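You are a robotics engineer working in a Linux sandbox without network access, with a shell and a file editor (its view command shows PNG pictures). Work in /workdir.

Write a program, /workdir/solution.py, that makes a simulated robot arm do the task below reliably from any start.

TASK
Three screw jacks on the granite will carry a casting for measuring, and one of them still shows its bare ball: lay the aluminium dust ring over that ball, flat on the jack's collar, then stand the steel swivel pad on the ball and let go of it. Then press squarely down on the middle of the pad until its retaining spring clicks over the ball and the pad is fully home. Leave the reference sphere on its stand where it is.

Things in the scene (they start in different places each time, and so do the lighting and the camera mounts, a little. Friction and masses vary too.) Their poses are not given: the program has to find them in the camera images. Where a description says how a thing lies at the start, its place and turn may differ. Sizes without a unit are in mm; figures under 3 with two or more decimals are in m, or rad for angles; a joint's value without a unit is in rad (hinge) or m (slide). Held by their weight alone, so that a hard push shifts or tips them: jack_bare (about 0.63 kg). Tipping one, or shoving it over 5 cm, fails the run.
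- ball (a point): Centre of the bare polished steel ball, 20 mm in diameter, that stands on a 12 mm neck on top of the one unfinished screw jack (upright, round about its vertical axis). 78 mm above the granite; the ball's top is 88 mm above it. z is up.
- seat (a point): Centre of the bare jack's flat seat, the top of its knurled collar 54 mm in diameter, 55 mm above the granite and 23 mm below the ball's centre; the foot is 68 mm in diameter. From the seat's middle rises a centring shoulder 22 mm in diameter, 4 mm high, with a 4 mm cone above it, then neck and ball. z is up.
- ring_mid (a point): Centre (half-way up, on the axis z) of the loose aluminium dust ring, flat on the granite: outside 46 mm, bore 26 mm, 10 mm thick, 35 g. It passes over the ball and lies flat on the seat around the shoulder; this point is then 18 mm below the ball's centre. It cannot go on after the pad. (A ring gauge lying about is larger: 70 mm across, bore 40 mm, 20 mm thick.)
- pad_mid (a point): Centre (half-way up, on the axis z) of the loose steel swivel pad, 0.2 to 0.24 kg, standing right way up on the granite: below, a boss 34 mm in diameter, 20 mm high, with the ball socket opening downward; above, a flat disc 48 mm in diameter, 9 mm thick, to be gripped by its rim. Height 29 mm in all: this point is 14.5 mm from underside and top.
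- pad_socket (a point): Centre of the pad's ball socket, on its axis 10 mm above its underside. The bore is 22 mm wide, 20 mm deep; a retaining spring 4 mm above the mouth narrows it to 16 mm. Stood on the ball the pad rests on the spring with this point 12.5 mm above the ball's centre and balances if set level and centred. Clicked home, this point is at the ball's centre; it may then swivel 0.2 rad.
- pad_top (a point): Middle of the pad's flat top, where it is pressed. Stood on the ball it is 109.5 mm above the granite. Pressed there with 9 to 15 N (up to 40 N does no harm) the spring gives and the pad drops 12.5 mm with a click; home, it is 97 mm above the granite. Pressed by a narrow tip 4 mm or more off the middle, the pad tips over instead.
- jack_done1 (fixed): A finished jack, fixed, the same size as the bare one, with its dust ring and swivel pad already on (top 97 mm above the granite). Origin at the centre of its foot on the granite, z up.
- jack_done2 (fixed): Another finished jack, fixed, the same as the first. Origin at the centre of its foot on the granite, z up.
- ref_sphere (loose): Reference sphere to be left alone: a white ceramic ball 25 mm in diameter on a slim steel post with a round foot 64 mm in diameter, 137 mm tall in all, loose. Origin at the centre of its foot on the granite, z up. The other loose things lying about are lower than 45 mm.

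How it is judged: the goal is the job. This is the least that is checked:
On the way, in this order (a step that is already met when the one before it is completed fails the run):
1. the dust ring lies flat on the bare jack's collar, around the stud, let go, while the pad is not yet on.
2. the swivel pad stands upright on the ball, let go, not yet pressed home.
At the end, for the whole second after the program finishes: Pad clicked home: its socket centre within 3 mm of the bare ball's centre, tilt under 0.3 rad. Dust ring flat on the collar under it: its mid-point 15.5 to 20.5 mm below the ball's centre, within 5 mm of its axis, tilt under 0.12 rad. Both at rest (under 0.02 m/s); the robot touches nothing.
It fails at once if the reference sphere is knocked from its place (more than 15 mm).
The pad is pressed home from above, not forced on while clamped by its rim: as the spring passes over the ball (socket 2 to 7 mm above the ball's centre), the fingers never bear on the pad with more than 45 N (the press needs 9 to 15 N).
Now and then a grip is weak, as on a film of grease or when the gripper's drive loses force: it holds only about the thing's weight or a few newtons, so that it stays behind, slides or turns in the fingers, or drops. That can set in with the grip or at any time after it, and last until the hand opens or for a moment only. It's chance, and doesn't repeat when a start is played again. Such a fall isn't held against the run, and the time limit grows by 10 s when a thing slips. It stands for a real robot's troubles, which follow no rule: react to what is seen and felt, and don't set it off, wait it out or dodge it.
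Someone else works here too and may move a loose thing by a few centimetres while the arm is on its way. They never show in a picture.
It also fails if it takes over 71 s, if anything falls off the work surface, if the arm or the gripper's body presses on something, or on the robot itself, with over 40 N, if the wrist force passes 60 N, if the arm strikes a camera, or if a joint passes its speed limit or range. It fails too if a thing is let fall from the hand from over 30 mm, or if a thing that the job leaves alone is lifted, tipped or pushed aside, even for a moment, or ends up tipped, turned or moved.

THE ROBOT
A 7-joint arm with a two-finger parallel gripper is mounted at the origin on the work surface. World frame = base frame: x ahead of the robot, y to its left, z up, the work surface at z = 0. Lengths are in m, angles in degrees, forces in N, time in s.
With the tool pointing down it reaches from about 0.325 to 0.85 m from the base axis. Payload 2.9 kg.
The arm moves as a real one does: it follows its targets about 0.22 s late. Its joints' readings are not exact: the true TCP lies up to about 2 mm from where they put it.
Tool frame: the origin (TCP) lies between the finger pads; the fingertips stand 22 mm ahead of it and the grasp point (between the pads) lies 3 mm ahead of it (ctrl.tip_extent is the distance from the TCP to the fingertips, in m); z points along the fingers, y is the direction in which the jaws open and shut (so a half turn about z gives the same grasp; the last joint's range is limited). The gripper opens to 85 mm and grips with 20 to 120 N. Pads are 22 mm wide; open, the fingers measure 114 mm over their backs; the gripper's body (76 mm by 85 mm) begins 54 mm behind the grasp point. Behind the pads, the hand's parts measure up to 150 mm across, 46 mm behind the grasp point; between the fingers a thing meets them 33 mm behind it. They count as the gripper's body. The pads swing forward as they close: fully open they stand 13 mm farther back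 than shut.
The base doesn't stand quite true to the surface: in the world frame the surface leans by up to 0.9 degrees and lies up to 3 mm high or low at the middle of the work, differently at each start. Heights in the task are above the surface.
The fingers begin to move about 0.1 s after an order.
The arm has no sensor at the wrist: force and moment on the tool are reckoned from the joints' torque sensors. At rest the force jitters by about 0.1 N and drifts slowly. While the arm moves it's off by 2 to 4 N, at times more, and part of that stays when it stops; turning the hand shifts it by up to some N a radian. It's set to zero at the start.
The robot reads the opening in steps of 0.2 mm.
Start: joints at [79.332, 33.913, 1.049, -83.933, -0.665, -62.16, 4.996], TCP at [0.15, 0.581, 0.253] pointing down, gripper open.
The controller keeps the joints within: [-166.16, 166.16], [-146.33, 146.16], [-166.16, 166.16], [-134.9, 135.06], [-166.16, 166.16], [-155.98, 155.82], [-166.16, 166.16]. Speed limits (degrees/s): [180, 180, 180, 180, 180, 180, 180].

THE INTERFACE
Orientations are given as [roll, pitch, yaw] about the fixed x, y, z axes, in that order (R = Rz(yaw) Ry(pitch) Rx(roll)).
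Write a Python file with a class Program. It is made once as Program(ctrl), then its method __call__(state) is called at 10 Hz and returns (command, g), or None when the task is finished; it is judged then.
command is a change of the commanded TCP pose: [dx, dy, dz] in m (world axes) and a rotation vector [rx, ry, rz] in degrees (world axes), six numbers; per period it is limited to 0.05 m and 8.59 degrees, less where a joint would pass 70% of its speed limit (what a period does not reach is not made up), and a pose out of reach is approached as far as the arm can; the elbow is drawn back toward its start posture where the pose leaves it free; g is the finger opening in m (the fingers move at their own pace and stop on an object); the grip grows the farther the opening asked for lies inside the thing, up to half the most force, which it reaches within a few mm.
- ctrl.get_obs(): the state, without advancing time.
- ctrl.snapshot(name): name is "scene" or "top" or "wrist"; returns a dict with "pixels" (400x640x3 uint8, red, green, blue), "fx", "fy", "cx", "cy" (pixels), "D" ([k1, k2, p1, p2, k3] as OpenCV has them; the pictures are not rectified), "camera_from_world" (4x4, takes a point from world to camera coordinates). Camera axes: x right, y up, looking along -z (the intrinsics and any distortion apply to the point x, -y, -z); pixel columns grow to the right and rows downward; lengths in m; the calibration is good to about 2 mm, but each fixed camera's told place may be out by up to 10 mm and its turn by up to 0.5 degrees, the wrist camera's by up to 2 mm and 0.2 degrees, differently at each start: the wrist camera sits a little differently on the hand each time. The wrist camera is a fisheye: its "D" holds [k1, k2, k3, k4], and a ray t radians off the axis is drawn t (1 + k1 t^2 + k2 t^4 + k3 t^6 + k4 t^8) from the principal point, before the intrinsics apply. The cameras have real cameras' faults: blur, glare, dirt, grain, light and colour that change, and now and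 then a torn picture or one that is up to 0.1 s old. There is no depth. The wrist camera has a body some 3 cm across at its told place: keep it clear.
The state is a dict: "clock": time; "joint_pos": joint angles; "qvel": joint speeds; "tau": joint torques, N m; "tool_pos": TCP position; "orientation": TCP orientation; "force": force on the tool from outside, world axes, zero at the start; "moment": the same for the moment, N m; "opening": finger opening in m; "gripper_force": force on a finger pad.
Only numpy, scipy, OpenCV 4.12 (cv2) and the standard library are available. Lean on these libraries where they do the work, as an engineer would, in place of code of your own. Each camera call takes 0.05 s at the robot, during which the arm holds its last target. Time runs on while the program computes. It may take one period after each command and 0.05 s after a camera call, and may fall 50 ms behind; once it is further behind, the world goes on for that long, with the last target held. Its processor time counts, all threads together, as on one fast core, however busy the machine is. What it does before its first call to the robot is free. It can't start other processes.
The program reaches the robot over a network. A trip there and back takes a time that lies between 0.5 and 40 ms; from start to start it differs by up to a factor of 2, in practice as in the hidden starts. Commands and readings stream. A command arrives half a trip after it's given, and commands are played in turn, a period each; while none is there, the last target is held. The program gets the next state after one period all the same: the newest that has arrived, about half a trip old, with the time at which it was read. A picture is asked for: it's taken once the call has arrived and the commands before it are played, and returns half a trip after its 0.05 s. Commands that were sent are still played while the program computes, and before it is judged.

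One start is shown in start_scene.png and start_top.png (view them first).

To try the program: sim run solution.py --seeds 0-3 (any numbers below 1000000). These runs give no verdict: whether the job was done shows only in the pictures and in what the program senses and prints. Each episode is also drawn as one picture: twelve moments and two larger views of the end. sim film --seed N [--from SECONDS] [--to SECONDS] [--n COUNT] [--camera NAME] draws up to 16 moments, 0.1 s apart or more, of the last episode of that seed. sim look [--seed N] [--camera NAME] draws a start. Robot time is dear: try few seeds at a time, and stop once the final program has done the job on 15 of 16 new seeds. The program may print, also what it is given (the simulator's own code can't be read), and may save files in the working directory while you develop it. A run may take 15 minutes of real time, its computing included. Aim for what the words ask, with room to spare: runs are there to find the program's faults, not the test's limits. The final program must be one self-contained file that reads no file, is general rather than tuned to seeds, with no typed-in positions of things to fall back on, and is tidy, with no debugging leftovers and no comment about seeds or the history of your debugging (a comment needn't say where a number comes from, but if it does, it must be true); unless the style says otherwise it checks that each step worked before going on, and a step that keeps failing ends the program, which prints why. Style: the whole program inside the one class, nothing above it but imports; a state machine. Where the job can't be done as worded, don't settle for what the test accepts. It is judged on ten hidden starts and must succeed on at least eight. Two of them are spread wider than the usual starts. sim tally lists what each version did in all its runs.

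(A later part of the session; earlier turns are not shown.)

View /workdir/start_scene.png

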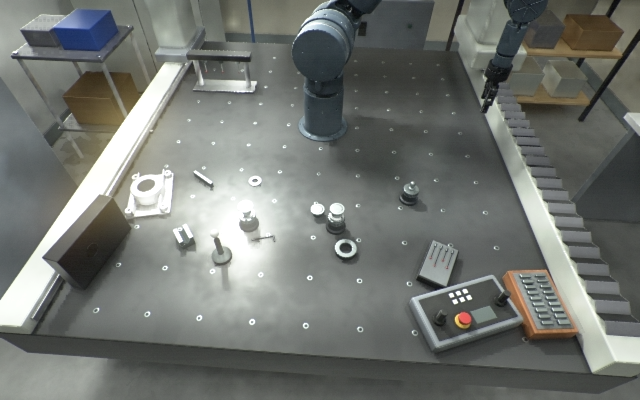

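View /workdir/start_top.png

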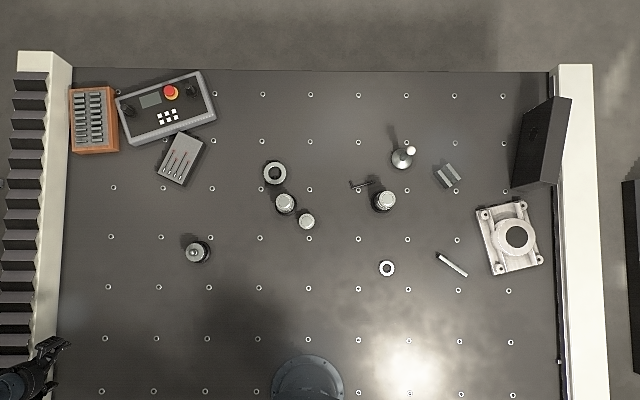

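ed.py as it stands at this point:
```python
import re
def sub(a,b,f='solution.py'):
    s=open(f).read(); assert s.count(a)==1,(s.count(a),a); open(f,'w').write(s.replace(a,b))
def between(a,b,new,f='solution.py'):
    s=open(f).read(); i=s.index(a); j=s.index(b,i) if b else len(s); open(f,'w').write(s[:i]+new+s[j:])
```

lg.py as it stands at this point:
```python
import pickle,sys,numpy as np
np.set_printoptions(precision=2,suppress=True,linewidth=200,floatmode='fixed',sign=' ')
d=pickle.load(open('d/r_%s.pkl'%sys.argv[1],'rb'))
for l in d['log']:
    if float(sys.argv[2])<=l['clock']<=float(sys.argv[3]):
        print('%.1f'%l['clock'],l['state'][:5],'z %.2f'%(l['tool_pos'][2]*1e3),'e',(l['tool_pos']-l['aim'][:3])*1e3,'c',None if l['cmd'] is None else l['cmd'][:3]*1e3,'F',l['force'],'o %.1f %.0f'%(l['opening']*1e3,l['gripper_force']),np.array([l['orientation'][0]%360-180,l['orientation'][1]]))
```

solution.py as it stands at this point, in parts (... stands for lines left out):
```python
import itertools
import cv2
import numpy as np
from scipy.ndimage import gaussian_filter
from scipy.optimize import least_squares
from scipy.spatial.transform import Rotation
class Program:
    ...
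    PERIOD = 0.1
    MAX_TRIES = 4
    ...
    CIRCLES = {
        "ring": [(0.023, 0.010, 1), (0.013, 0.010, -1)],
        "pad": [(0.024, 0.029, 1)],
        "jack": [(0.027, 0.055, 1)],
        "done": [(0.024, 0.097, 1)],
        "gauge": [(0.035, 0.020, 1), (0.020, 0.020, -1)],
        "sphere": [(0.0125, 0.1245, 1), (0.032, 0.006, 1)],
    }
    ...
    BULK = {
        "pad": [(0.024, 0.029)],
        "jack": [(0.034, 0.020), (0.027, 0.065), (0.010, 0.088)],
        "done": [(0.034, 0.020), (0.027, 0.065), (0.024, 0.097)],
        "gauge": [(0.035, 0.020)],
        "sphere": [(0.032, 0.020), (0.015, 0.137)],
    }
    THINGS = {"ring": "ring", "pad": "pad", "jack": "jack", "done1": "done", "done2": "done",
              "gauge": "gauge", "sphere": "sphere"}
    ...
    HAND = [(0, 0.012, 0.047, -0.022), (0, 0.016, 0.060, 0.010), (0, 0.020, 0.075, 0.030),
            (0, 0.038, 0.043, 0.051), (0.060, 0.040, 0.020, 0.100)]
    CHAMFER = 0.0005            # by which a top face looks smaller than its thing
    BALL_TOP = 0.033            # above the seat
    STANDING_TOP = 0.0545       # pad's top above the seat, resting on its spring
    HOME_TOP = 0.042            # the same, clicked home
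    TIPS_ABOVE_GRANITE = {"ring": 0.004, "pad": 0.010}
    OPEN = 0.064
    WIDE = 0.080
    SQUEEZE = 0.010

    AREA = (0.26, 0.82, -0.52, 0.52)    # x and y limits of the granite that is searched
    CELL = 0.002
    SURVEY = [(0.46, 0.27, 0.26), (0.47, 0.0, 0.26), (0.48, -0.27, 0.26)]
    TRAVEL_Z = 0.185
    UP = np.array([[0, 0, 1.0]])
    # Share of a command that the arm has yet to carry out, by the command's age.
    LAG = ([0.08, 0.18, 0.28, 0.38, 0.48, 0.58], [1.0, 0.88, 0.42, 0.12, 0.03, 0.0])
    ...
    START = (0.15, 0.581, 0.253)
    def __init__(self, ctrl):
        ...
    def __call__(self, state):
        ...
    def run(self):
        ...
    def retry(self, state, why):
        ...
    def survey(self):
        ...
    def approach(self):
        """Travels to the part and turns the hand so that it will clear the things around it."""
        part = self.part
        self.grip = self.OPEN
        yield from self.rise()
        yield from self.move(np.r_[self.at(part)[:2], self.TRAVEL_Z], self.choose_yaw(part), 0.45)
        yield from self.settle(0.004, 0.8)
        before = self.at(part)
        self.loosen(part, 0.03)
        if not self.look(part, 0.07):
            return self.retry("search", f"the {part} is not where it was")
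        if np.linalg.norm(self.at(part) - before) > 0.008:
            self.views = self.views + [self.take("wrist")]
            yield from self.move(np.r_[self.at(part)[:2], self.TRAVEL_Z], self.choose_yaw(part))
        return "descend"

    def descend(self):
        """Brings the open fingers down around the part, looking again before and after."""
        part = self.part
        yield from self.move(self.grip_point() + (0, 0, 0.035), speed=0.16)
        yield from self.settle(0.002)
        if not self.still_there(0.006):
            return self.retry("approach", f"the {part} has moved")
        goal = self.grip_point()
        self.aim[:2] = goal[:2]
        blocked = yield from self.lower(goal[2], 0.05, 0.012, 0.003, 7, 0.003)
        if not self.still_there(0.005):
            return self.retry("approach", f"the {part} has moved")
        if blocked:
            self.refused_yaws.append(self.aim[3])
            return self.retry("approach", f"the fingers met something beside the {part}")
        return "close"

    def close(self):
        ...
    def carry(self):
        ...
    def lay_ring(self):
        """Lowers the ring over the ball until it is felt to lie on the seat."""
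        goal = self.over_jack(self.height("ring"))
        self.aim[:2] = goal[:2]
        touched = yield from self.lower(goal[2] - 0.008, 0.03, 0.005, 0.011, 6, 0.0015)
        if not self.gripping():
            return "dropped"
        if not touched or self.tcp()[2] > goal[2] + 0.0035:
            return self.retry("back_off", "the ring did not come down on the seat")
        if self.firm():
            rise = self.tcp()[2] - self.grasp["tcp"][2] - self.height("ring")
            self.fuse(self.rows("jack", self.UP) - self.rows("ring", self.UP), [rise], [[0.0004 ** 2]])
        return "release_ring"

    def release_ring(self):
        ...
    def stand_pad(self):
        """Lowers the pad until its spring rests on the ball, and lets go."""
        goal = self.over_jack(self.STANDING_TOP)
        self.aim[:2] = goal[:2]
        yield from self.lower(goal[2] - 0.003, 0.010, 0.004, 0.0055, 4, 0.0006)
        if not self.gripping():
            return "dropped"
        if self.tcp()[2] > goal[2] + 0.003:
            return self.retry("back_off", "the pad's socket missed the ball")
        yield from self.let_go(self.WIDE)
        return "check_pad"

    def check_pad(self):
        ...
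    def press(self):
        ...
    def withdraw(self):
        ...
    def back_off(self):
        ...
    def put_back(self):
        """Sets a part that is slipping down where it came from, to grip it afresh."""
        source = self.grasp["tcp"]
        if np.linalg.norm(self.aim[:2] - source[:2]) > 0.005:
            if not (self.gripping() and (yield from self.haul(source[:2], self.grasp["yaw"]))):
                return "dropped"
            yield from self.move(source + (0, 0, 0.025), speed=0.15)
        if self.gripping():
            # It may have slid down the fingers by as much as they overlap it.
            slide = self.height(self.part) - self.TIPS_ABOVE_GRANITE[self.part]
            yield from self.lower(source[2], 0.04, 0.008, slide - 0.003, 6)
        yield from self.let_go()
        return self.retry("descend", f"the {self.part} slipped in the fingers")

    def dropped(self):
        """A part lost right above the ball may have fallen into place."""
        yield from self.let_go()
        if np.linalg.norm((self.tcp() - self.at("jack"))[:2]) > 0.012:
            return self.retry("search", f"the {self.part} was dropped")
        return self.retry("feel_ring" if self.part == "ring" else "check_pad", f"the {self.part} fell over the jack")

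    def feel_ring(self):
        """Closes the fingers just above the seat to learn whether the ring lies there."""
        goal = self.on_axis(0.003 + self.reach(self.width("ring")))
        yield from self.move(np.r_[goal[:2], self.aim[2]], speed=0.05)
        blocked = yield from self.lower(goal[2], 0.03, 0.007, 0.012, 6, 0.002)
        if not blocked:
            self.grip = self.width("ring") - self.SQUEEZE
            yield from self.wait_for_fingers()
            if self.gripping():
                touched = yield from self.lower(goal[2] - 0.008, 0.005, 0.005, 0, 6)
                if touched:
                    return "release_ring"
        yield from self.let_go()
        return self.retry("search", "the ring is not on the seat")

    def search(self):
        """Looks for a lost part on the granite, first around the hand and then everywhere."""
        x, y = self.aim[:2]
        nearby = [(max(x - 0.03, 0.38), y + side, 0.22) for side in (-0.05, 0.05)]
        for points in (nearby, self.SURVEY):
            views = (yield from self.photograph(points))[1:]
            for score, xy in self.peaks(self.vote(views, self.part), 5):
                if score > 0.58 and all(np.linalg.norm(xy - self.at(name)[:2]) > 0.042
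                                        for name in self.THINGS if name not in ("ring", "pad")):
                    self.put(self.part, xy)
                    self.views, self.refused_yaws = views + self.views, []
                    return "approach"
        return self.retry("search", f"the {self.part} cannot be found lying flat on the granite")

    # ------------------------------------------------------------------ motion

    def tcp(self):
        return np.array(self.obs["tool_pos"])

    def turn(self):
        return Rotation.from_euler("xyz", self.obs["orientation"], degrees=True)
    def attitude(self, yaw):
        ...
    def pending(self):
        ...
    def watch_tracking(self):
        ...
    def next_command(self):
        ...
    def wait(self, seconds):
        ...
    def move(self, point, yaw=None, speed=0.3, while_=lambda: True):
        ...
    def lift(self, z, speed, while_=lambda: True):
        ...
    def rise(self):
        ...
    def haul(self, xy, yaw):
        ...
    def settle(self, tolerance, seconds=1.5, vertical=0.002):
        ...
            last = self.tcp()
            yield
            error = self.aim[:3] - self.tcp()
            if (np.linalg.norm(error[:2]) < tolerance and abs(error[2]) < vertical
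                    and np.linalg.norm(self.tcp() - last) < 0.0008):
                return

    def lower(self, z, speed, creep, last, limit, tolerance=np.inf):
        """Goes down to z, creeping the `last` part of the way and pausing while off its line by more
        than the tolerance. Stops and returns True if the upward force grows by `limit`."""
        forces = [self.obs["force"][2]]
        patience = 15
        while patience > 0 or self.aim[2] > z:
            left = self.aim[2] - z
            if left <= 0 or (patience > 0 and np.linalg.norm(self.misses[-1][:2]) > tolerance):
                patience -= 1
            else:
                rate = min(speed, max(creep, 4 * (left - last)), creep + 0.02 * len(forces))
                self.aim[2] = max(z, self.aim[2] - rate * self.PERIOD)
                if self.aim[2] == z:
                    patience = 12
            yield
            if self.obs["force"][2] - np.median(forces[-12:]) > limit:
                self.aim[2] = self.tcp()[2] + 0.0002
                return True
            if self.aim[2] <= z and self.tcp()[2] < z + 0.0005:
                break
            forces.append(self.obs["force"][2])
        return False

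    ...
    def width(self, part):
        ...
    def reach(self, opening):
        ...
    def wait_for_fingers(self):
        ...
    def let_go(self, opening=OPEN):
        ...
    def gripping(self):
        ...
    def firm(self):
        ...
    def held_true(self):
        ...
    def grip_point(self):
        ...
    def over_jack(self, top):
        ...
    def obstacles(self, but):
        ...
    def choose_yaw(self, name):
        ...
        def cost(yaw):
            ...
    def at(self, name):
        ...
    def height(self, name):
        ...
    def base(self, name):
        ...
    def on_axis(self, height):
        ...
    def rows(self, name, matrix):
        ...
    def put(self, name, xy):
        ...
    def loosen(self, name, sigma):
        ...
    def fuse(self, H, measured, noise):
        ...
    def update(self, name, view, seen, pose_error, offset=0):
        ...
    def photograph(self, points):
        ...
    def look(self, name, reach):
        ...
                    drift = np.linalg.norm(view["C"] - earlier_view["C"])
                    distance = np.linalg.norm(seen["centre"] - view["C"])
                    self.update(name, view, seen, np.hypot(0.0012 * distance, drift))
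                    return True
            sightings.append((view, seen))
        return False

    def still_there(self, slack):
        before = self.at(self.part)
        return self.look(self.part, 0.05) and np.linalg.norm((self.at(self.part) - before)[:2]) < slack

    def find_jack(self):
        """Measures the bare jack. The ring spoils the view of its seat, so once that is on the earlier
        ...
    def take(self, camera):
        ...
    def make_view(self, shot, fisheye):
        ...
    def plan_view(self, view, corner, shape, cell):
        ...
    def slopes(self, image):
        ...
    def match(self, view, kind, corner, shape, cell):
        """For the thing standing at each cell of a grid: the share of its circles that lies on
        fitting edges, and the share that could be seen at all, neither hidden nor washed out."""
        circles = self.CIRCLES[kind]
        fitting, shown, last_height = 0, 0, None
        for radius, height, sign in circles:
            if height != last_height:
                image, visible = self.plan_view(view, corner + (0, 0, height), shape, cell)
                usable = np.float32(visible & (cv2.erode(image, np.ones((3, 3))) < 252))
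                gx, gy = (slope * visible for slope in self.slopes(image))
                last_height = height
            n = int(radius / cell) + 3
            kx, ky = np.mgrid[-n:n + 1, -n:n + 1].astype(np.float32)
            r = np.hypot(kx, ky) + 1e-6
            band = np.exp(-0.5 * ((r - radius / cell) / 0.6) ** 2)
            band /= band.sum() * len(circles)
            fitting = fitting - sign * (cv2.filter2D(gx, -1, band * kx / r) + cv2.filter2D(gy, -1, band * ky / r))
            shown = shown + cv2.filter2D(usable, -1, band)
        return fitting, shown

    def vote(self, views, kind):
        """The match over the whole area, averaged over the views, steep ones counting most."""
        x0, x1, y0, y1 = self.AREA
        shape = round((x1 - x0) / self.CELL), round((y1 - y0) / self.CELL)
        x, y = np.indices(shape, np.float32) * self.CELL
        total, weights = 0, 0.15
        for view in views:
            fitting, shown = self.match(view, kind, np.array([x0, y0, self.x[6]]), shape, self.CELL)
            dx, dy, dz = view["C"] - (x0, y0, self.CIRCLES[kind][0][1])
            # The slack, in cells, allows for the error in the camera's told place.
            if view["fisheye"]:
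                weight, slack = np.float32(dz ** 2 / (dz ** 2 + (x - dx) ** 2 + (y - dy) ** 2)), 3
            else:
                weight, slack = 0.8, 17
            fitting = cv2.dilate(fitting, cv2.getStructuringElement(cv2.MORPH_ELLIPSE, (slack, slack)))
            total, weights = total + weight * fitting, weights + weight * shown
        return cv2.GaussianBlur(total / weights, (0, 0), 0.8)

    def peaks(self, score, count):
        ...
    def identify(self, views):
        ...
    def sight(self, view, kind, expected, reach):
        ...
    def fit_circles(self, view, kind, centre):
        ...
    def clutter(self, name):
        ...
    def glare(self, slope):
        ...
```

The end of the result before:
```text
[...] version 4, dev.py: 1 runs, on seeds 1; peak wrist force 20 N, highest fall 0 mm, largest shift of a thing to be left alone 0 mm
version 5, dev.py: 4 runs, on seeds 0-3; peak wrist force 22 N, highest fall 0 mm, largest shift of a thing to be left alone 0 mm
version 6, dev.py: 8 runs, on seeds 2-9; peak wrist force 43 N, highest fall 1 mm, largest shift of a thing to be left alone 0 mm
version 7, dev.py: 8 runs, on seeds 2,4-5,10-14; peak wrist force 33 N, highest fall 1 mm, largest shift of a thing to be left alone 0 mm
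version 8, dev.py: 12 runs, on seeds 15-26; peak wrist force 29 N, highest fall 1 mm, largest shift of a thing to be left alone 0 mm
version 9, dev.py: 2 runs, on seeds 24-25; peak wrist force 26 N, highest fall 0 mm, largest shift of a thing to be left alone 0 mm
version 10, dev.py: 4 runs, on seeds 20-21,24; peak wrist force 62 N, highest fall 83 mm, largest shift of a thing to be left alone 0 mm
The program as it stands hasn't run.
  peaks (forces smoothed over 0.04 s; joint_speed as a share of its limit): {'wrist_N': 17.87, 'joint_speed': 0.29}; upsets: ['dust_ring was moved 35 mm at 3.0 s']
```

```bash
cd /workdir && python3 - <<'E'
from ed import *
sub('''    def lower(self, z, speed, creep, last, limit, tolerance=np.inf):
        """Goes down to z, creeping the `last` part of the way and pausing while off its line by more
        than the tolerance. Stops and returns True if the upward force grows by `limit`."""
        forces = [self.obs["force"][2]]
        patience = 15
        while patience > 0 or self.aim[2] > z:
''','''    def lower(self, z, speed, creep, last, limit, tolerance=np.inf, while_=lambda: True):
        """Goes down to z, creeping the `last` part of the way and pausing while off its line by more
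        than the tolerance. Stops and returns True if the upward force grows by `limit`."""
        forces = [self.obs["force"][2]]
        patience = 15
        while (patience > 0 or self.aim[2] > z) and while_():
''')
sub("self.lower(goal[2] - 0.008, 0.03, 0.005, 0.011, 6, 0.0015)","self.lower(goal[2] - 0.008, 0.022, 0.005, 0.011, 6, 0.0015, self.gripping)")
sub("self.lower(goal[2] - 0.003, 0.010, 0.004, 0.0055, 4, 0.0006)","self.lower(goal[2] - 0.003, 0.010, 0.004, 0.0055, 4, 0.0006, self.gripping)")
sub("self.lower(goal[2], 0.05, 0.012, 0.003, 7, 0.003)","self.lower(goal[2], 0.022, 0.012, 0.003, 7, 0.003)")
sub('''        if self.gripping():
            # It may have slid down the fingers by as much as they overlap it.
            slide = self.height(self.part) - self.TIPS_ABOVE_GRANITE[self.part]
            yield from self.lower(source[2], 0.04, 0.008, slide - 0.003, 6)
''','''        # It may have slid down the fingers by as much as they overlap it.
        slide = self.height(self.part) - self.TIPS_ABOVE_GRANITE[self.part]
        yield from self.lower(source[2], 0.04, 0.008, slide - 0.003, 6, while_=self.gripping)
''')
between("    def feel_ring","    # ------------------------------------------------------------------ motion",'''    def feel_ring(self):
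        """Closes the fingers just above the seat to learn whether the ring lies there."""
        goal = self.on_axis(0.005 + self.reach(self.width("ring")))
        yield from self.move(np.r_[goal[:2], self.aim[2]], speed=0.05)
        if not (yield from self.lower(goal[2], 0.022, 0.007, 0.012, 6, 0.002)):
            self.grip = self.width("ring") - self.SQUEEZE
            yield from self.wait_for_fingers()
            if self.gripping():
                return "release_ring"
        yield from self.let_go()
        return self.retry("search", "the ring is not on the seat")

    def search(self):
        """Looks for a lost part on the granite, first around the hand and then everywhere."""
        x, y = self.aim[:2]
        nearby = [(max(x - 0.03, 0.38), y + side, 0.22) for side in (-0.06, 0.06)]
        for points in (nearby, self.SURVEY):
            views = (yield from self.photograph(points))[1:]
            for score, xy in self.peaks(self.vote(views, self.part), 5):
                if score > 0.5 and self.lies_ready(views, xy):
                    self.put(self.part, xy)
                    self.views, self.refused_yaws = views + self.views, []
                    return "approach"
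        return self.retry("search", f"the {self.part} cannot be found flat and right way up on the granite")

''')
sub('''    def still_there(self''','''    def lies_ready(self, views, xy):
        """Whether two views agree that the part lies at xy, flat, right way up and clear of the rest."""
        if any(np.linalg.norm(xy - self.at(name)[:2]) < 0.042 for name in self.THINGS if name not in ("ring", "pad")):
            return False
        top = np.r_[xy, self.x[6:9] @ (1, xy[0] - 0.55, xy[1]) + self.height(self.part)]
        centres = [seen["centre"] for view in views if (seen := self.sight(view, self.part, top, 0.008))]
        return any(np.linalg.norm(a - b) < 0.004 for a, b in itertools.combinations(centres, 2))

    def still_there(self''')
E
cat > lr.py <<'E'
import pickle,glob,os,numpy as np,itertools,sys
from solution import Program
np.set_printoptions(precision=1,suppress=True)
for tag in sys.argv[1:]:
    d=pickle.load(open('d/r_%s.pkl'%tag,'rb'))
    p=Program(None)
    S=[s for s in d['shots'] if s['state'] in('search','survey')]
    groups=[]
    for s in S:
        if not s['fisheye']: groups.append([])
        else: groups[-1].append(s)
    for g in groups:
        views=[p.make_view(s,True) for s in g]
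        for part in ('ring','pad'):
            out=[]
            for score,xy in p.peaks(p.vote(views,part),5):
                if score<0.45: continue
                top=np.r_[xy,p.height(part)]
                c=[s['centre'] for v in views if (s:=p.sight(v,part,top,0.008))]
                dd=min([np.linalg.norm(a-b) for a,b in itertools.combinations(c,2)],default=1)
                out.append('%.2f %s n%d d%.1f'%(score,xy*100,len(c),dd*1e3))
            print(tag,g[0]['state'],'%.0f'%g[0]['t'],part,' | '.join(out))
E
python3 lr.py 2e7bcb 76c24a e7cb5e 30cb48 2c1810 535357
```

```text
2e7bcb survey 2 ring 0.63 [50.6 -6.8] n1 d1000.0 | 0.49 [57.2 36.2] n0 d1000.0 | 0.48 [ 68. -26.] n0 d1000.0 | 0.48 [51.4 41.2] n0 d1000.0 | 0.45 [61.2 36.4] n0 d1000.0
2e7bcb survey 2 pad 0.80 [45.2 21. ] n0 d1000.0 | 0.74 [58.6 35.4] n0 d1000.0 | 0.73 [56.8 42.8] n1 d1000.0 | 0.68 [51.2 40.4] n0 d1000.0 | 0.67 [64.2 43.2] n0 d1000.0
2e7bcb search 33 ring 0.52 [ 68.2 -25.6] n0 d1000.0 | 0.50 [63.  19.6] n0 d1000.0 | 0.49 [53.4 18.2] n0 d1000.0
2e7bcb search 33 pad 0.69 [53.  17.2] n0 d1000.0 | 0.68 [69.8 -5.6] n1 d1000.0 | 0.65 [52.4 21.2] n0 d1000.0 | 0.65 [60.  13.4] n0 d1000.0 | 0.64 [61.8 17.6] n0 d1000.0
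2e7bcb search 37 ring 0.63 [58.6 23.8] n0 d1000.0 | 0.52 [ 68.8 -25.6] n0 d1000.0 | 0.50 [65.2 36.2] n0 d1000.0 | 0.46 [56.4 36. ] n0 d1000.0 | 0.46 [70.8 -8.8] n0 d1000.0
2e7bcb search 37 pad 0.88 [58.8 23.2] n0 d1000.0 | 0.71 [66.  43.2] n0 d1000.0 | 0.69 [64. 35.] n0 d1000.0 | 0.67 [ 68.  -23.6] n2 d5.2 | 0.65 [60. 36.] n0 d1000.0
2e7bcb search 42 ring 0.74 [65.8 46.4] n0 d1000.0 | 0.63 [66.  42.4] n0 d1000.0
2e7bcb search 42 pad 1.28 [65.8 46.2] n0 d1000.0 | 0.67 [56.4 46. ] n0 d1000.0 | 0.67 [66.  42.2] n0 d1000.0 | 0.57 [58.2 21.6] n2 d10.6 | 0.57 [71.4 48.6] n0 d1000.0
76c24a survey 2 ring 0.63 [50.6 -6.8] n1 d1000.0 | 0.49 [57.2 36.2] n0 d1000.0 | 0.48 [ 68. -26.] n0 d1000.0 | 0.48 [51.4 41.2] n0 d1000.0 | 0.45 [61.2 36.4] n0 d1000.0
76c24a survey 2 pad 0.80 [45.2 21. ] n0 d1000.0 | 0.74 [58.6 35.4] n0 d1000.0 | 0.73 [56.8 42.8] n1 d1000.0 | 0.68 [51.2 40.4] n0 d1000.0 | 0.67 [64.2 43.2] n0 d1000.0
76c24a search 17 ring 0.80 [ 48.4 -13.4] n1 d1000.0 | 0.58 [ 43.8 -19.2] n0 d1000.0 | 0.46 [ 60.2 -38.8] n0 d1000.0 | 0.46 [ 68.  -25.6] n0 d1000.0
76c24a search 17 pad 0.88 [ 43.4 -19.4] n0 d1000.0 | 0.67 [ 67.  -25.8] n0 d1000.0 | 0.67 [ 59.8 -37.8] n1 d1000.0 | 0.57 [70.4 -4.6] n1 d1000.0 | 0.55 [52.6 17.8] n0 d1000.0
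e7cb5e survey 2 ring 0.84 [58.6 -3. ] n3 d2.6
e7cb5e survey 2 pad 0.84 [ 43.8 -20.8] n3 d2.7 | 0.50 [58.   6.6] n1 d1000.0 | 0.49 [67.4 42.2] n1 d1000.0
30cb48 survey 2 ring 0.80 [ 46.8 -10.2] n3 d2.7
30cb48 survey 2 pad 0.86 [48.6  1. ] n3 d2.0 | 0.50 [ 66.4 -28.2] n3 d2.8
2c1810 survey 2 ring 0.87 [53.6  1.2] n2 d2.8
2c1810 survey 2 pad 0.85 [55.6 13.4] n3 d2.3 | 0.48 [ 62.6 -13.6] n0 d1000.0 | 0.48 [ 60.4 -40. ] n0 d1000.0 | 0.46 [ 67.2 -21.4] n0 d1000.0
535357 survey 2 ring 0.86 [ 44.2 -11.8] n3 d1.5
535357 survey 2 pad 0.85 [48.  15.2] n3 d1.5 | 0.52 [ 68.6 -24.2] n3 d2.6
```

```bash
cd /workdir && cat > vv.py <<'E'
import pickle,sys,numpy as np,cv2
from solution import Program
p=Program(None)
d=pickle.load(open('d/r_%s.pkl'%sys.argv[1],'rb'))
S=[s for s in d['shots'] if s['state']=='survey']
V=[p.make_view(s,s['fisheye']) for s in S]
T=[s['pixels'][...,::-1] for s in S]
top=np.vstack([np.hstack(T[:2]),np.hstack(T[2:4])])
M=[]
for v in V[1:3]:
    f,sh=p.match(v,'pad',np.array([.26,-.52,0]),(280,520),.002)
    im,vis=p.plan_view(v,np.array([.26,-.52,0.029]),(280,520),.002)
    M.append(np.vstack([cv2.resize(np.uint8(np.clip(x,0,255)),(640,345)) for x in (im,cv2.magnitude(*p.slopes(im))*255)]))
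cv2.imwrite('w.png',np.vstack([top,cv2.cvtColor(np.hstack(M),8)]))
print(p.identify(V))
for k in p.CIRCLES: print(k,[(round(s,2),np.round(xy*100)) for s,xy in p.peaks(p.vote(V,k),4)])
E
python3 vv.py 76c24a
```

View /workdir/w.png

```text
{'ring': array([ 0.536, -0.052]), 'pad': array([0.45 , 0.208]), 'jack': array([ 0.44 , -0.194]), 'done1': array([ 0.694, -0.054]), 'done2': array([0.586, 0.234]), 'gauge': array([0.688, 0.17 ]), 'sphere': array([ 0.688, -0.266])}
ring [(0.58, array([54., -5.])), (0.47, array([56., 51.])), (0.39, array([ 68., -26.])), (0.39, array([ 60., -38.]))]
pad [(0.91, array([45., 21.])), (0.68, array([59., 24.])), (0.67, array([ 68., -26.])), (0.66, array([60., 36.]))]
jack [(0.85, array([ 44., -19.])), (0.69, array([69., -6.])), (0.67, array([59., 23.])), (0.62, array([57., 52.]))]
done [(0.84, array([69., -5.])), (0.69, array([59., 23.])), (0.65, array([44., 22.])), (0.64, array([58., 50.]))]
gauge [(0.92, array([69., 17.])), (0.36, array([45., 18.])), (0.35, array([57., 35.])), (0.32, array([73., 34.]))]
sphere [(0.75, array([ 69., -27.])), (0.45, array([65., 35.])), (0.44, array([52., 22.])), (0.41, array([72., 43.]))]
```

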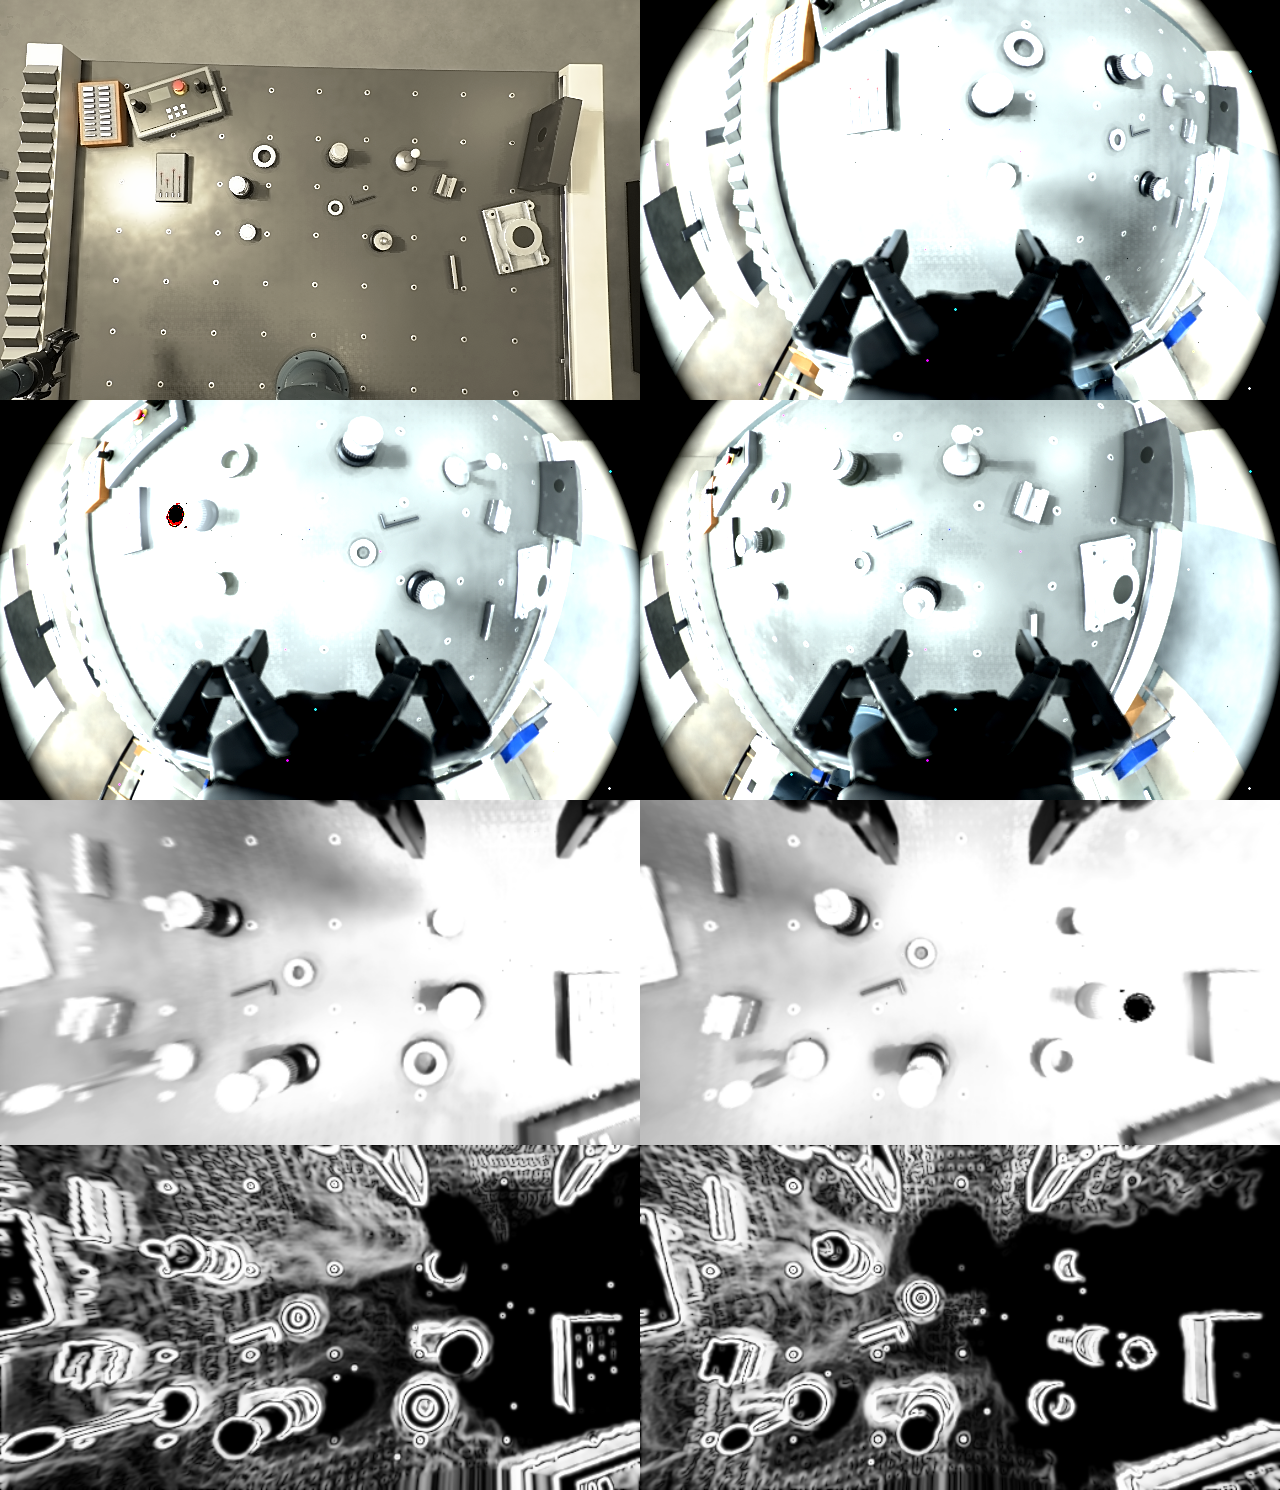

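```bash
cd /workdir && cat > sv2.py <<'E'
import pickle,glob,os,sys,numpy as np,cv2,importlib
from concurrent.futures import ProcessPoolExecutor
src=open('solution.py').read()
variants={
 'base':src,
 'cap':src.replace("total + weight * fitting,","total + weight * np.minimum(fitting, shown),"),
 'floor':src.replace("usable = np.float32(visible & (cv2.erode(image, np.ones((3, 3))) < 252))","usable = visible * np.where(cv2.erode(image, np.ones((3, 3))) < 252, 1, 0.3).astype(np.float32)"),
 'floor5':src.replace("usable = np.float32(visible & (cv2.erode(image, np.ones((3, 3))) < 252))","usable = visible * np.where(cv2.erode(image, np.ones((3, 3))) < 252, 1, 0.55).astype(np.float32)"),
}
def one(f):
    d=pickle.load(open(f,'rb')); S=[s for s in d['shots'] if s['state']=='survey'][:4]
    out={};ref=None
    for name,code in variants.items():
        ns={};exec(code,ns);p=ns['Program'](None)
        V=[p.make_view(s,s['fisheye']) for s in S]
        found=p.identify(V)
        if ref is None: ref=found
        row={}
        for k in p.CIRCLES:
            pk=p.peaks(p.vote(V,k),8)
            own=[ref[n] for n,kk in p.THINGS.items() if kk==k]
            t=min(max([s for s,xy in pk if np.linalg.norm(xy-o)<0.04],default=0) for o in own)
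            others=[ref[n] for n in ref if not(k=='ring' and n!='ring') and not (k!='ring' and n=='ring')]
            fl=max([s for s,xy in pk if all(np.linalg.norm(xy-o)>0.045 for o in others)],default=0)
            row[k]=(t,t-fl)
        out[name]=row
    return f,out,ref
fs=sorted(glob.glob('d/r_*.pkl'),key=os.path.getmtime)[-27:]
R=list(ProcessPoolExecutor(8).map(one,fs))
for name in variants:
    print(name)
    for k in R[0][1]['base']:
        print('  ',k,'score',np.round(sorted(r[1][name][k][0] for r in R)[:3],2),'margin',np.round(sorted(r[1][name][k][1] for r in R)[:7],2))
xy=np.array([v for r in R for v in r[2].values()]);print(xy.min(0),xy.max(0))
E
python3 sv2.py
```

```text
base
   ring score [0.54 0.58 0.58] margin [0.11 0.11 0.11 0.14 0.21 0.23 0.26]
   pad score [0.86 0.86 0.86] margin [0.25 0.26 0.26 0.26 0.34 0.37 0.38]
   jack score [0.79 0.79 0.8 ] margin [0.23 0.23 0.23 0.23 0.29 0.35 0.36]
   done score [0.69 0.69 0.69] margin [0.05 0.05 0.05 0.16 0.27 0.32 0.33]
   gauge score [0.81 0.81 0.84] margin [0.49 0.52 0.53 0.55 0.55 0.55 0.55]
   sphere score [0.46 0.46 0.51] margin [0.14 0.16 0.17 0.19 0.19 0.19 0.22]
cap
   ring score [0.54 0.57 0.57] margin [0.12 0.12 0.12 0.15 0.21 0.23 0.26]
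   pad score [0.86 0.86 0.86] margin [0.22 0.22 0.22 0.23 0.34 0.36 0.38]
   jack score [0.78 0.79 0.79] margin [0.28 0.28 0.28 0.29 0.3  0.35 0.36]
   done score [0.65 0.65 0.65] margin [0.04 0.04 0.04 0.11 0.32 0.33 0.33]
   gauge score [0.81 0.81 0.82] margin [0.49 0.49 0.52 0.52 0.53 0.53 0.55]
   sphere score [0.46 0.46 0.51] margin [0.14 0.16 0.17 0.19 0.19 0.19 0.22]
floor
   ring score [0.52 0.52 0.52] margin [0.16 0.16 0.16 0.16 0.21 0.26 0.28]
   pad score [0.72 0.72 0.72] margin [0.16 0.16 0.16 0.2  0.36 0.37 0.38]
   jack score [0.77 0.79 0.8 ] margin [0.29 0.34 0.34 0.34 0.35 0.36 0.38]
   done score [0.58 0.58 0.58] margin [0.07 0.07 0.07 0.12 0.26 0.32 0.32]
   gauge score [0.78 0.8  0.83] margin [0.48 0.5  0.5  0.53 0.53 0.53 0.55]
   sphere score [0.45 0.45 0.48] margin [0.14 0.15 0.16 0.19 0.19 0.2  0.24]
floor5
   ring score [0.47 0.48 0.48] margin [0.13 0.15 0.15 0.15 0.21 0.26 0.28]
   pad score [0.62 0.62 0.62] margin [0.09 0.09 0.09 0.13 0.37 0.37 0.37]
   jack score [0.75 0.78 0.79] margin [0.29 0.33 0.33 0.33 0.34 0.36 0.38]
   done score [0.51 0.51 0.51] margin [0.07 0.07 0.07 0.11 0.19 0.32 0.32]
   gauge score [0.75 0.77 0.77] margin [0.47 0.48 0.49 0.51 0.51 0.51 0.51]
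   sphere score [0.44 0.45 0.47] margin [0.13 0.15 0.15 0.19 0.2  0.21 0.24]
[ 0.356 -0.382] [0.736 0.392]
```

```bash
cd /workdir && python3 - <<'E'
from ed import *
sub("AREA = (0.26, 0.82, -0.52, 0.52)","AREA = (0.26, 0.82, -0.49, 0.48)")
E
sed -i "/^ 'floor5'/d" sv2.py; python3 sv2.py
```

```text
base
   ring score [0.54 0.58 0.58] margin [0.18 0.18 0.18 0.21 0.21 0.23 0.26]
   pad score [0.86 0.86 0.86] margin [0.24 0.25 0.25 0.25 0.34 0.37 0.38]
   jack score [0.79 0.79 0.8 ] margin [0.26 0.26 0.26 0.29 0.29 0.35 0.36]
   done score [0.69 0.69 0.69] margin [0.08 0.08 0.08 0.16 0.26 0.31 0.33]
   gauge score [0.81 0.81 0.84] margin [0.48 0.51 0.52 0.52 0.53 0.53 0.54]
   sphere score [0.46 0.46 0.51] margin [0.14 0.15 0.17 0.18 0.2  0.2  0.26]
cap
   ring score [0.54 0.57 0.57] margin [0.18 0.18 0.18 0.21 0.21 0.23 0.26]
   pad score [0.86 0.86 0.86] margin [0.22 0.22 0.22 0.23 0.34 0.37 0.38]
   jack score [0.78 0.79 0.79] margin [0.28 0.28 0.28 0.29 0.3  0.35 0.36]
   done score [0.65 0.65 0.65] margin [0.04 0.04 0.04 0.11 0.32 0.33 0.33]
   gauge score [0.81 0.81 0.82] margin [0.48 0.51 0.51 0.52 0.52 0.52 0.53]
   sphere score [0.46 0.46 0.51] margin [0.14 0.15 0.17 0.18 0.2  0.2  0.26]
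floor
   ring score [0.52 0.52 0.52] margin [0.16 0.16 0.16 0.16 0.21 0.26 0.28]
   pad score [0.72 0.72 0.72] margin [0.16 0.16 0.16 0.2  0.36 0.37 0.38]
   jack score [0.77 0.79 0.8 ] margin [0.29 0.34 0.34 0.34 0.36 0.37 0.38]
   done score [0.58 0.58 0.58] margin [0.07 0.07 0.07 0.12 0.26 0.31 0.32]
   gauge score [0.78 0.8  0.83] margin [0.45 0.5  0.5  0.5  0.5  0.5  0.52]
   sphere score [0.45 0.45 0.49] margin [0.14 0.15 0.16 0.18 0.2  0.21 0.26]
[ 0.356 -0.382] [0.736 0.392]
```

```bash
cd /workdir && python3 - <<'E'
from ed import *
sub("if score > 0.5 and self.lies_ready(views, xy):","if score > 0.55 and self.lies_ready(views, xy):")
between("    def lies_ready","    def still_there",'''    def lies_ready(self, views, xy):
        """Whether the part seen at xy is clear of the other things and, if the pad, right way up."""
        if any(np.linalg.norm(xy - self.at(name)[:2]) < 0.042 for name in self.THINGS if name not in ("ring", "pad")):
            return False
        if self.part == "ring":
            return True
        # Two views agree on its place only if its top is level and at the right height.
        top = np.r_[xy, self.x[6:9] @ (1, xy[0] - 0.55, xy[1]) + self.height("pad")]
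        centres = [seen["centre"] for view in views if (seen := self.sight(view, "pad", top, 0.008))]
        return any(np.linalg.norm(a - b) < 0.0035 for a, b in itertools.combinations(centres, 2))

''')
sub('''            return self.retry("search", f"the {part} is not where it was")
''','''            # Glare may hide it from this side only.
            self.refused_yaws.append(self.aim[3])
            return self.retry("approach" if len(self.refused_yaws) == 1 else "search",
                              f"the {part} cannot be seen where it was")
''')
E
F='/INJECT/{next} /seed/||/peaks/||/survey@/||/going/||/Stopped/||/home/||/STAND/||/Error/||/tag/'
cat solution.py devtail.py inject.py > dev.py
echo "pad carry 1.4" > inj; sim run dev.py --seeds 20 | awk "$F"; echo "ring lay_ring 0.0" > inj;  sim run dev.py --seeds 21 | awk "$F"; echo "pad stand_pad 0.5" > inj;  sim run dev.py --seeds 22 | awk "$F"
```

```text
seed 20: ran (56.31 s, 0.85 s of it while the program computed)
  peaks (forces smoothed over 0.04 s; joint_speed as a share of its limit): {'wrist_N': 25.3, 'joint_speed': 0.39}; upsets: ['dust_ring was moved 26 mm at 4.0 s']
    tag e149e9
    31.5 s: the pad was dropped; going to 'search'.
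    39.7 s: the pad cannot be found flat and right way up on the granite; going to 'search'.
    47.0 s: the pad cannot be found flat and right way up on the granite; going to 'search'.
    Stopped: the pad cannot be found flat and right way up on the granite, and trying again has not helped.
    survey@0 approach@5 descend@8 close@12 carry@14 lay_ring@17 release_ring@21 approach@21 descend@24 close@28 carry@29 dropped@31 search@32 search@40 search@47 withdraw@54
seed 20 drawn, picture: /workdir/pics/film_52_20.png
seed 21: ran (43.88 s, 0.88 s of it while the program computed)
  peaks (forces smoothed over 0.04 s; joint_speed as a share of its limit): {'wrist_N': 23.71, 'joint_speed': 0.27}
    tag 0ee3e2
    17.6 s: the ring fell over the jack; going to 'feel_ring'.
       STAND (array([-0.05,  0.7 ]),)
    The ring is on and the pad is home.
    survey@0 approach@5 descend@7 close@11 carry@13 lay_ring@17 dropped@17 feel_ring@18 release_ring@21 approach@22 descend@24 close@28 carry@29 stand_pad@33 check_pad@36 press@37 withdraw@42
seed 21 drawn, picture: /workdir/pics/film_53_21.png
seed 22: ran (43.98 s, 0.92 s of it while the program computed)
  peaks (forces smoothed over 0.04 s; joint_speed as a share of its limit): {'wrist_N': 19.38, 'joint_speed': 0.59}
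    tag 175750
    35.6 s: the pad fell over the jack; going to 'check_pad'.
       STAND (array([1.48, 0.39]),)
    The ring is on and the pad is home.
    survey@0 approach@5 descend@8 close@12 carry@13 lay_ring@17 release_ring@20 approach@21 descend@24 close@28 carry@29 stand_pad@34 dropped@35 check_pad@36 press@37 withdraw@42
seed 22 drawn, picture: /workdir/pics/film_54_22.png
```

```bash
cd /workdir && awk 'length>120' solution.py; python3 -m pyflakes solution.py 2>&1 | head; md5sum solution.py; sim run solution.py --seeds 100-107
```

```text
92bec8dcefbfc53507df1c6195cb2317  solution.py
seed 100: ran (57.19 s, 0.88 s of it while the program computed)
  peaks (forces smoothed over 0.04 s; joint_speed as a share of its limit): {'wrist_N': 19.18, 'joint_speed': 0.28}
  printed:
    14.2 s: the ring slipped in the fingers; going to 'descend'.
    36.4 s: the pad slipped in the fingers; going to 'descend'.
    The ring is on and the pad is home.
seed 101: ran (49.73 s, 0.88 s of it while the program computed)
  peaks (forces smoothed over 0.04 s; joint_speed as a share of its limit): {'wrist_N': 30.77, 'joint_speed': 0.41}
  printed:
    The ring is on and the pad is home.
seed 102: ran (47.53 s, 0.9 s of it while the program computed)
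  peaks (forces smoothed over 0.04 s; joint_speed as a share of its limit): {'wrist_N': 20.75, 'joint_speed': 0.34}; upsets: ['dust_ring was moved 26 mm at 6.2 s']
  printed:
    The ring is on and the pad is home.
seed 103: ran (57.18 s, 0.88 s of it while the program computed)
  peaks (forces smoothed over 0.04 s; joint_speed as a share of its limit): {'wrist_N': 17.2, 'joint_speed': 0.4}; upsets: ['dust_ring was moved 18 mm at 4.2 s']
  printed:
    31.4 s: the pad was dropped; going to 'search'.
    The ring is on and the pad is home.
seed 104: ran (45.28 s, 0.88 s of it while the program computed)
  peaks (forces smoothed over 0.04 s; joint_speed as a share of its limit): {'wrist_N': 15.99, 'joint_speed': 0.27}
  printed:
    The ring is on and the pad is home.
seed 105: ran (52.22 s, 0.89 s of it while the program computed)
  peaks (forces smoothed over 0.04 s; joint_speed as a share of its limit): {'wrist_N': 15.53, 'joint_speed': 0.46}; upsets: ['dust_ring was moved 29 mm at 6.9 s']
  printed:
    30.7 s: the pad slipped in the fingers; going to 'descend'.
    The ring is on and the pad is home.
seed 106: ran (46.43 s, 0.86 s of it while the program computed)
  peaks (forces smoothed over 0.04 s; joint_speed as a share of its limit): {'wrist_N': 18.59, 'joint_speed': 0.59}
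  printed:
    The ring is on and the pad is home.
seed 107: ran (43.71 s, 0.8 s of it while the program computed)
  peaks (forces smoothed over 0.04 s; joint_speed as a share of its limit): {'wrist_N': 17.18, 'joint_speed': 0.27}
  printed:
    The ring is on and the pad is home.
seed 100 drawn, picture: /workdir/pics/film_62_100.png
seed 101 drawn, picture: /workdir/pics/film_62_101.png
seed 102 drawn, picture: /workdir/pics/film_62_102.png
seed 103 drawn, picture: /workdir/pics/film_62_103.png
seed 104 drawn, picture: /workdir/pics/film_62_104.png
seed 105 drawn, picture: /workdir/pics/film_62_105.png
seed 106 drawn, picture: /workdir/pics/film_62_106.png
seed 107 drawn, picture: /workdir/pics/film_62_107.png
8 run
```

```bash
cd /workdir && sim run solution.py --seeds 108-115; sim tally | tail -3
```

View /workdir/pics/film_62_103.png

```text
seed 108: ran (51.58 s, 0.85 s of it while the program computed)
  peaks (forces smoothed over 0.04 s; joint_speed as a share of its limit): {'wrist_N': 20.73, 'joint_speed': 0.27}; upsets: ['dust_ring was moved 27 mm at 4.0 s']
  printed:
    30.8 s: the pad slipped in the fingers; going to 'descend'.
    The ring is on and the pad is home.
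seed 109: ran (53.56 s, 0.8 s of it while the program computed)
  peaks (forces smoothed over 0.04 s; joint_speed as a share of its limit): {'wrist_N': 23.19, 'joint_speed': 0.33}
  printed:
    31.6 s: the pad slipped in the fingers; going to 'descend'.
    The ring is on and the pad is home.
seed 110: ran (45.1 s, 0.86 s of it while the program computed)
  peaks (forces smoothed over 0.04 s; joint_speed as a share of its limit): {'wrist_N': 24.22, 'joint_speed': 0.27}
  printed:
    The ring is on and the pad is home.
seed 111: ran (45.67 s, 0.84 s of it while the program computed)
  peaks (forces smoothed over 0.04 s; joint_speed as a share of its limit): {'wrist_N': 26.76, 'joint_speed': 0.31}
  printed:
    The ring is on and the pad is home.
seed 112: ran (48.03 s, 0.88 s of it while the program computed)
  peaks (forces smoothed over 0.04 s; joint_speed as a share of its limit): {'wrist_N': 21.87, 'joint_speed': 0.27}
  printed:
    The ring is on and the pad is home.
seed 113: ran (48.04 s, 0.87 s of it while the program computed)
  peaks (forces smoothed over 0.04 s; joint_speed as a share of its limit): {'wrist_N': 18.28, 'joint_speed': 0.27}
  printed:
    The ring is on and the pad is home.
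seed 114: ran (44.58 s, 0.86 s of it while the program computed)
  peaks (forces smoothed over 0.04 s; joint_speed as a share of its limit): {'wrist_N': 13.8, 'joint_speed': 0.27}
  printed:
    The ring is on and the pad is home.
seed 115: ran (44.35 s, 0.85 s of it while the program computed)
  peaks (forces smoothed over 0.04 s; joint_speed as a share of its limit): {'wrist_N': 25.97, 'joint_speed': 0.3}
  printed:
    The ring is on and the pad is home.
seed 108 drawn, picture: /workdir/pics/film_70_108.png
seed 109 drawn, picture: /workdir/pics/film_70_109.png
seed 110 drawn, picture: /workdir/pics/film_70_110.png
seed 111 drawn, picture: /workdir/pics/film_70_111.png
seed 112 drawn, picture: /workdir/pics/film_70_112.png
seed 113 drawn, picture: /workdir/pics/film_70_113.png
seed 114 drawn, picture: /workdir/pics/film_70_114.png
seed 115 drawn, picture: /workdir/pics/film_70_115.png
8 run
version 10, dev.py: 4 runs, on seeds 20-21,24; peak wrist force 62 N, highest fall 83 mm, largest shift of a thing to be left alone 0 mm
version 11, dev.py: 3 runs, on seeds 20-22; peak wrist force 25 N, highest fall 94 mm, largest shift of a thing to be left alone 0 mm
version 12, solution.py as it stands: 16 runs, on seeds 100-115; peak wrist force 31 N, highest fall 5 mm, largest shift of a thing to be left alone 0 mm
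```

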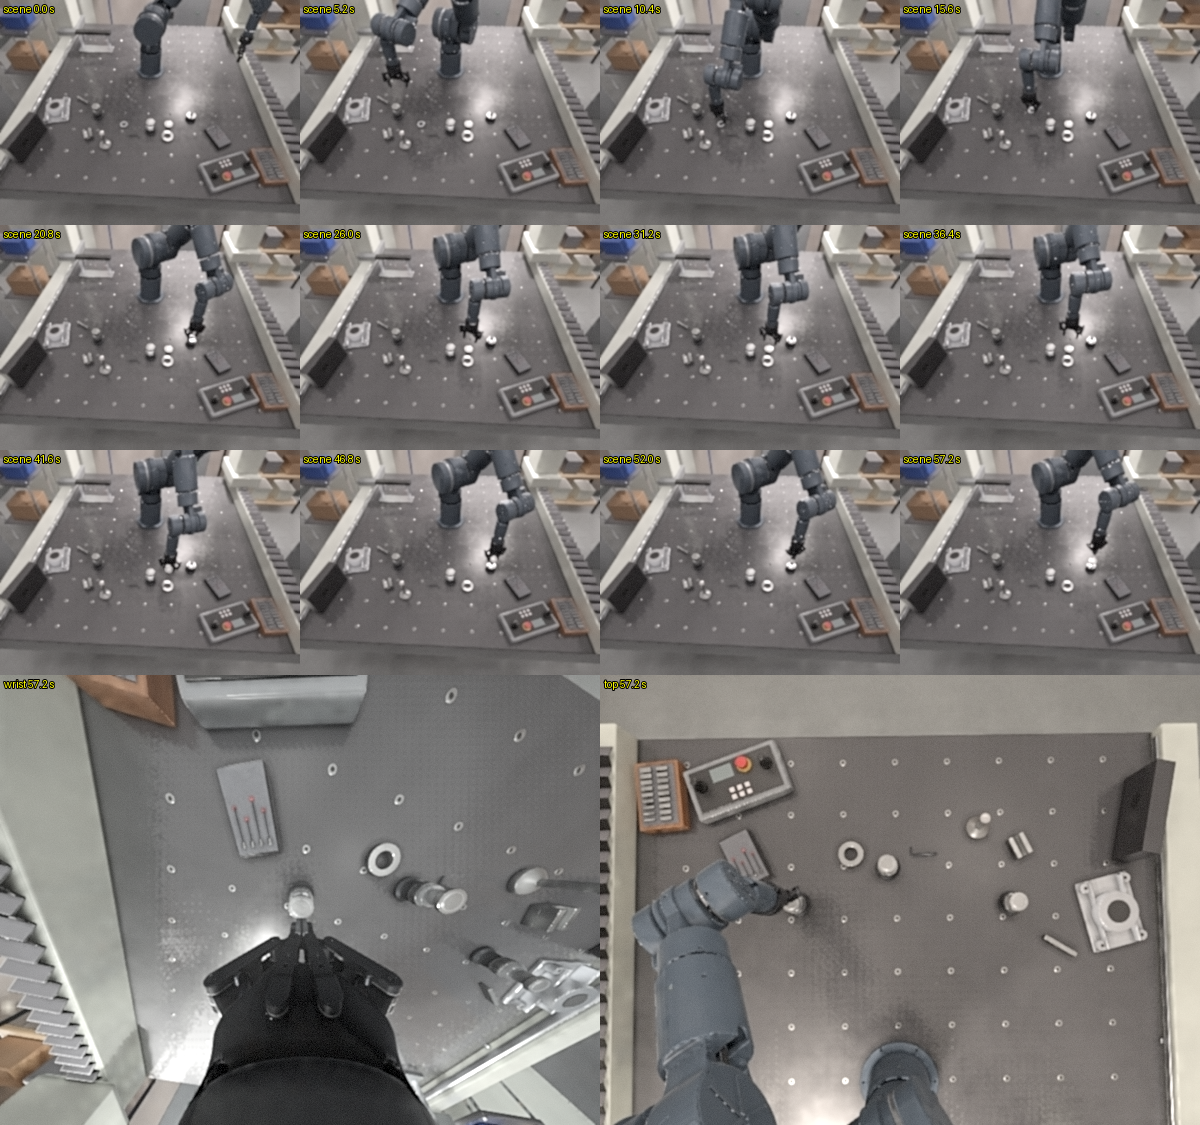

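```bash
cd /workdir && python3 - <<'E'
import cv2,glob,numpy as np
T=[]
for s in range(100,116):
    im=cv2.imread(sorted(glob.glob('pics/film_*_%d.png'%s))[-1])
    c=cv2.resize(im[855:945,255:345],None,fx=3.4,fy=3.4,interpolation=cv2.INTER_CUBIC)
    cv2.putText(c,str(s),(4,20),0,.7,(0,255,255),2);T.append(c)
cv2.imwrite('w.png',np.vstack([np.hstack(T[i:i+4]) for i in range(0,16,4)]))
E
sim film --seed 101 --from 36 --to 49.5 --n 16 --camera wrist; md5sum solution.py; grep -n -i -E "seed|debug|open\(" solution.py
```

View /workdir/w.png

```text
picture: /workdir/pics/part_1_101.png
92bec8dcefbfc53507df1c6195cb2317  solution.py
```

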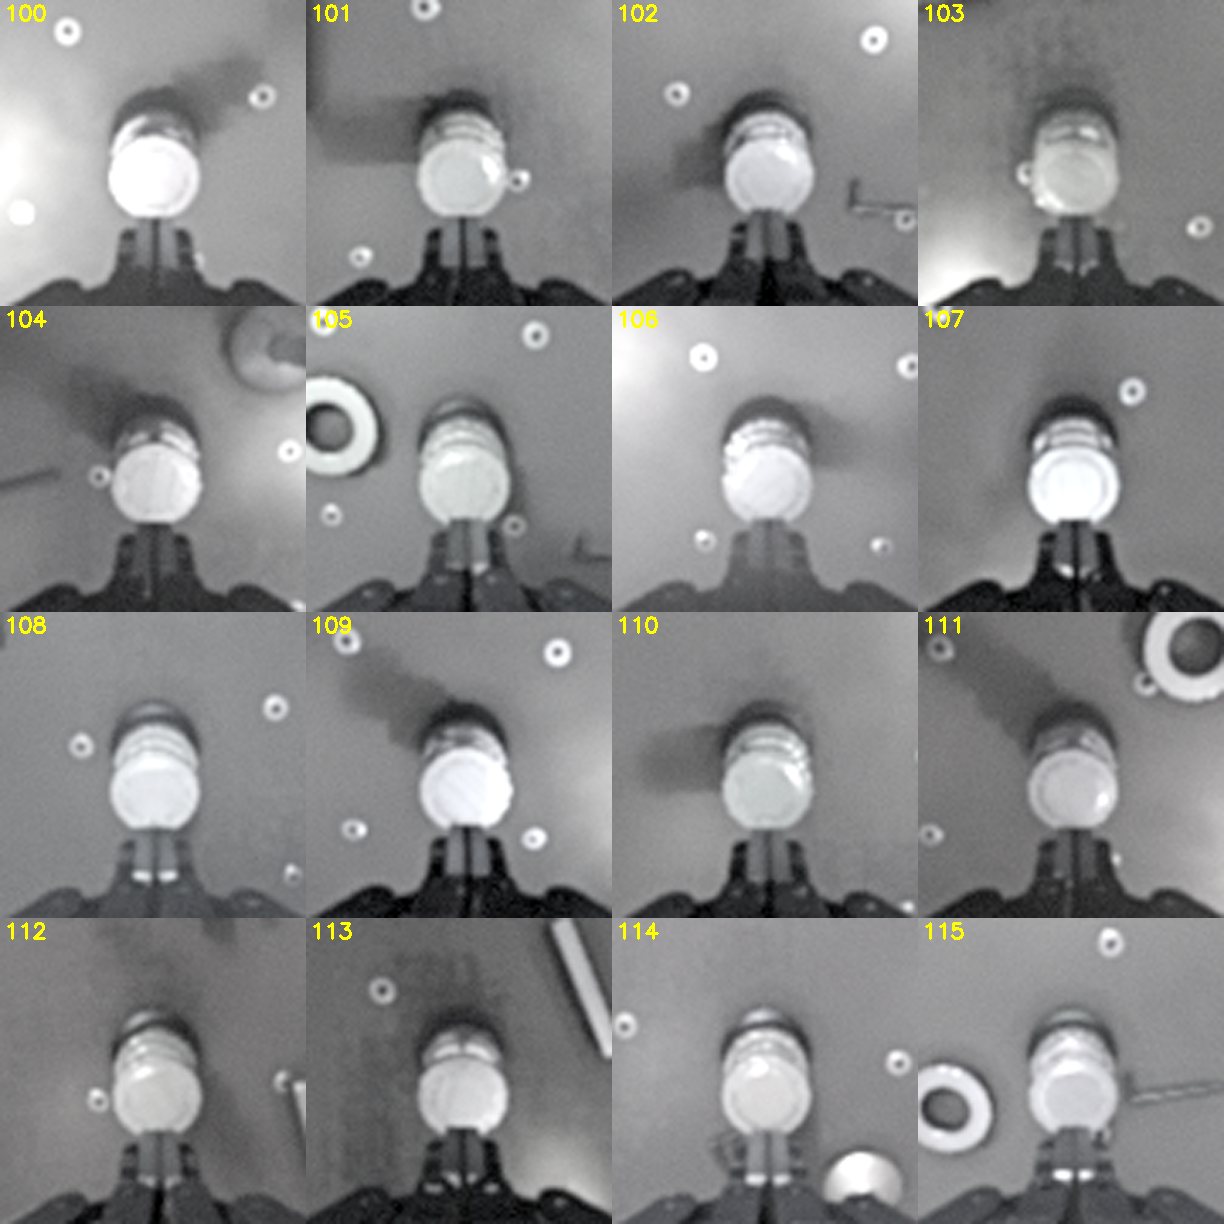

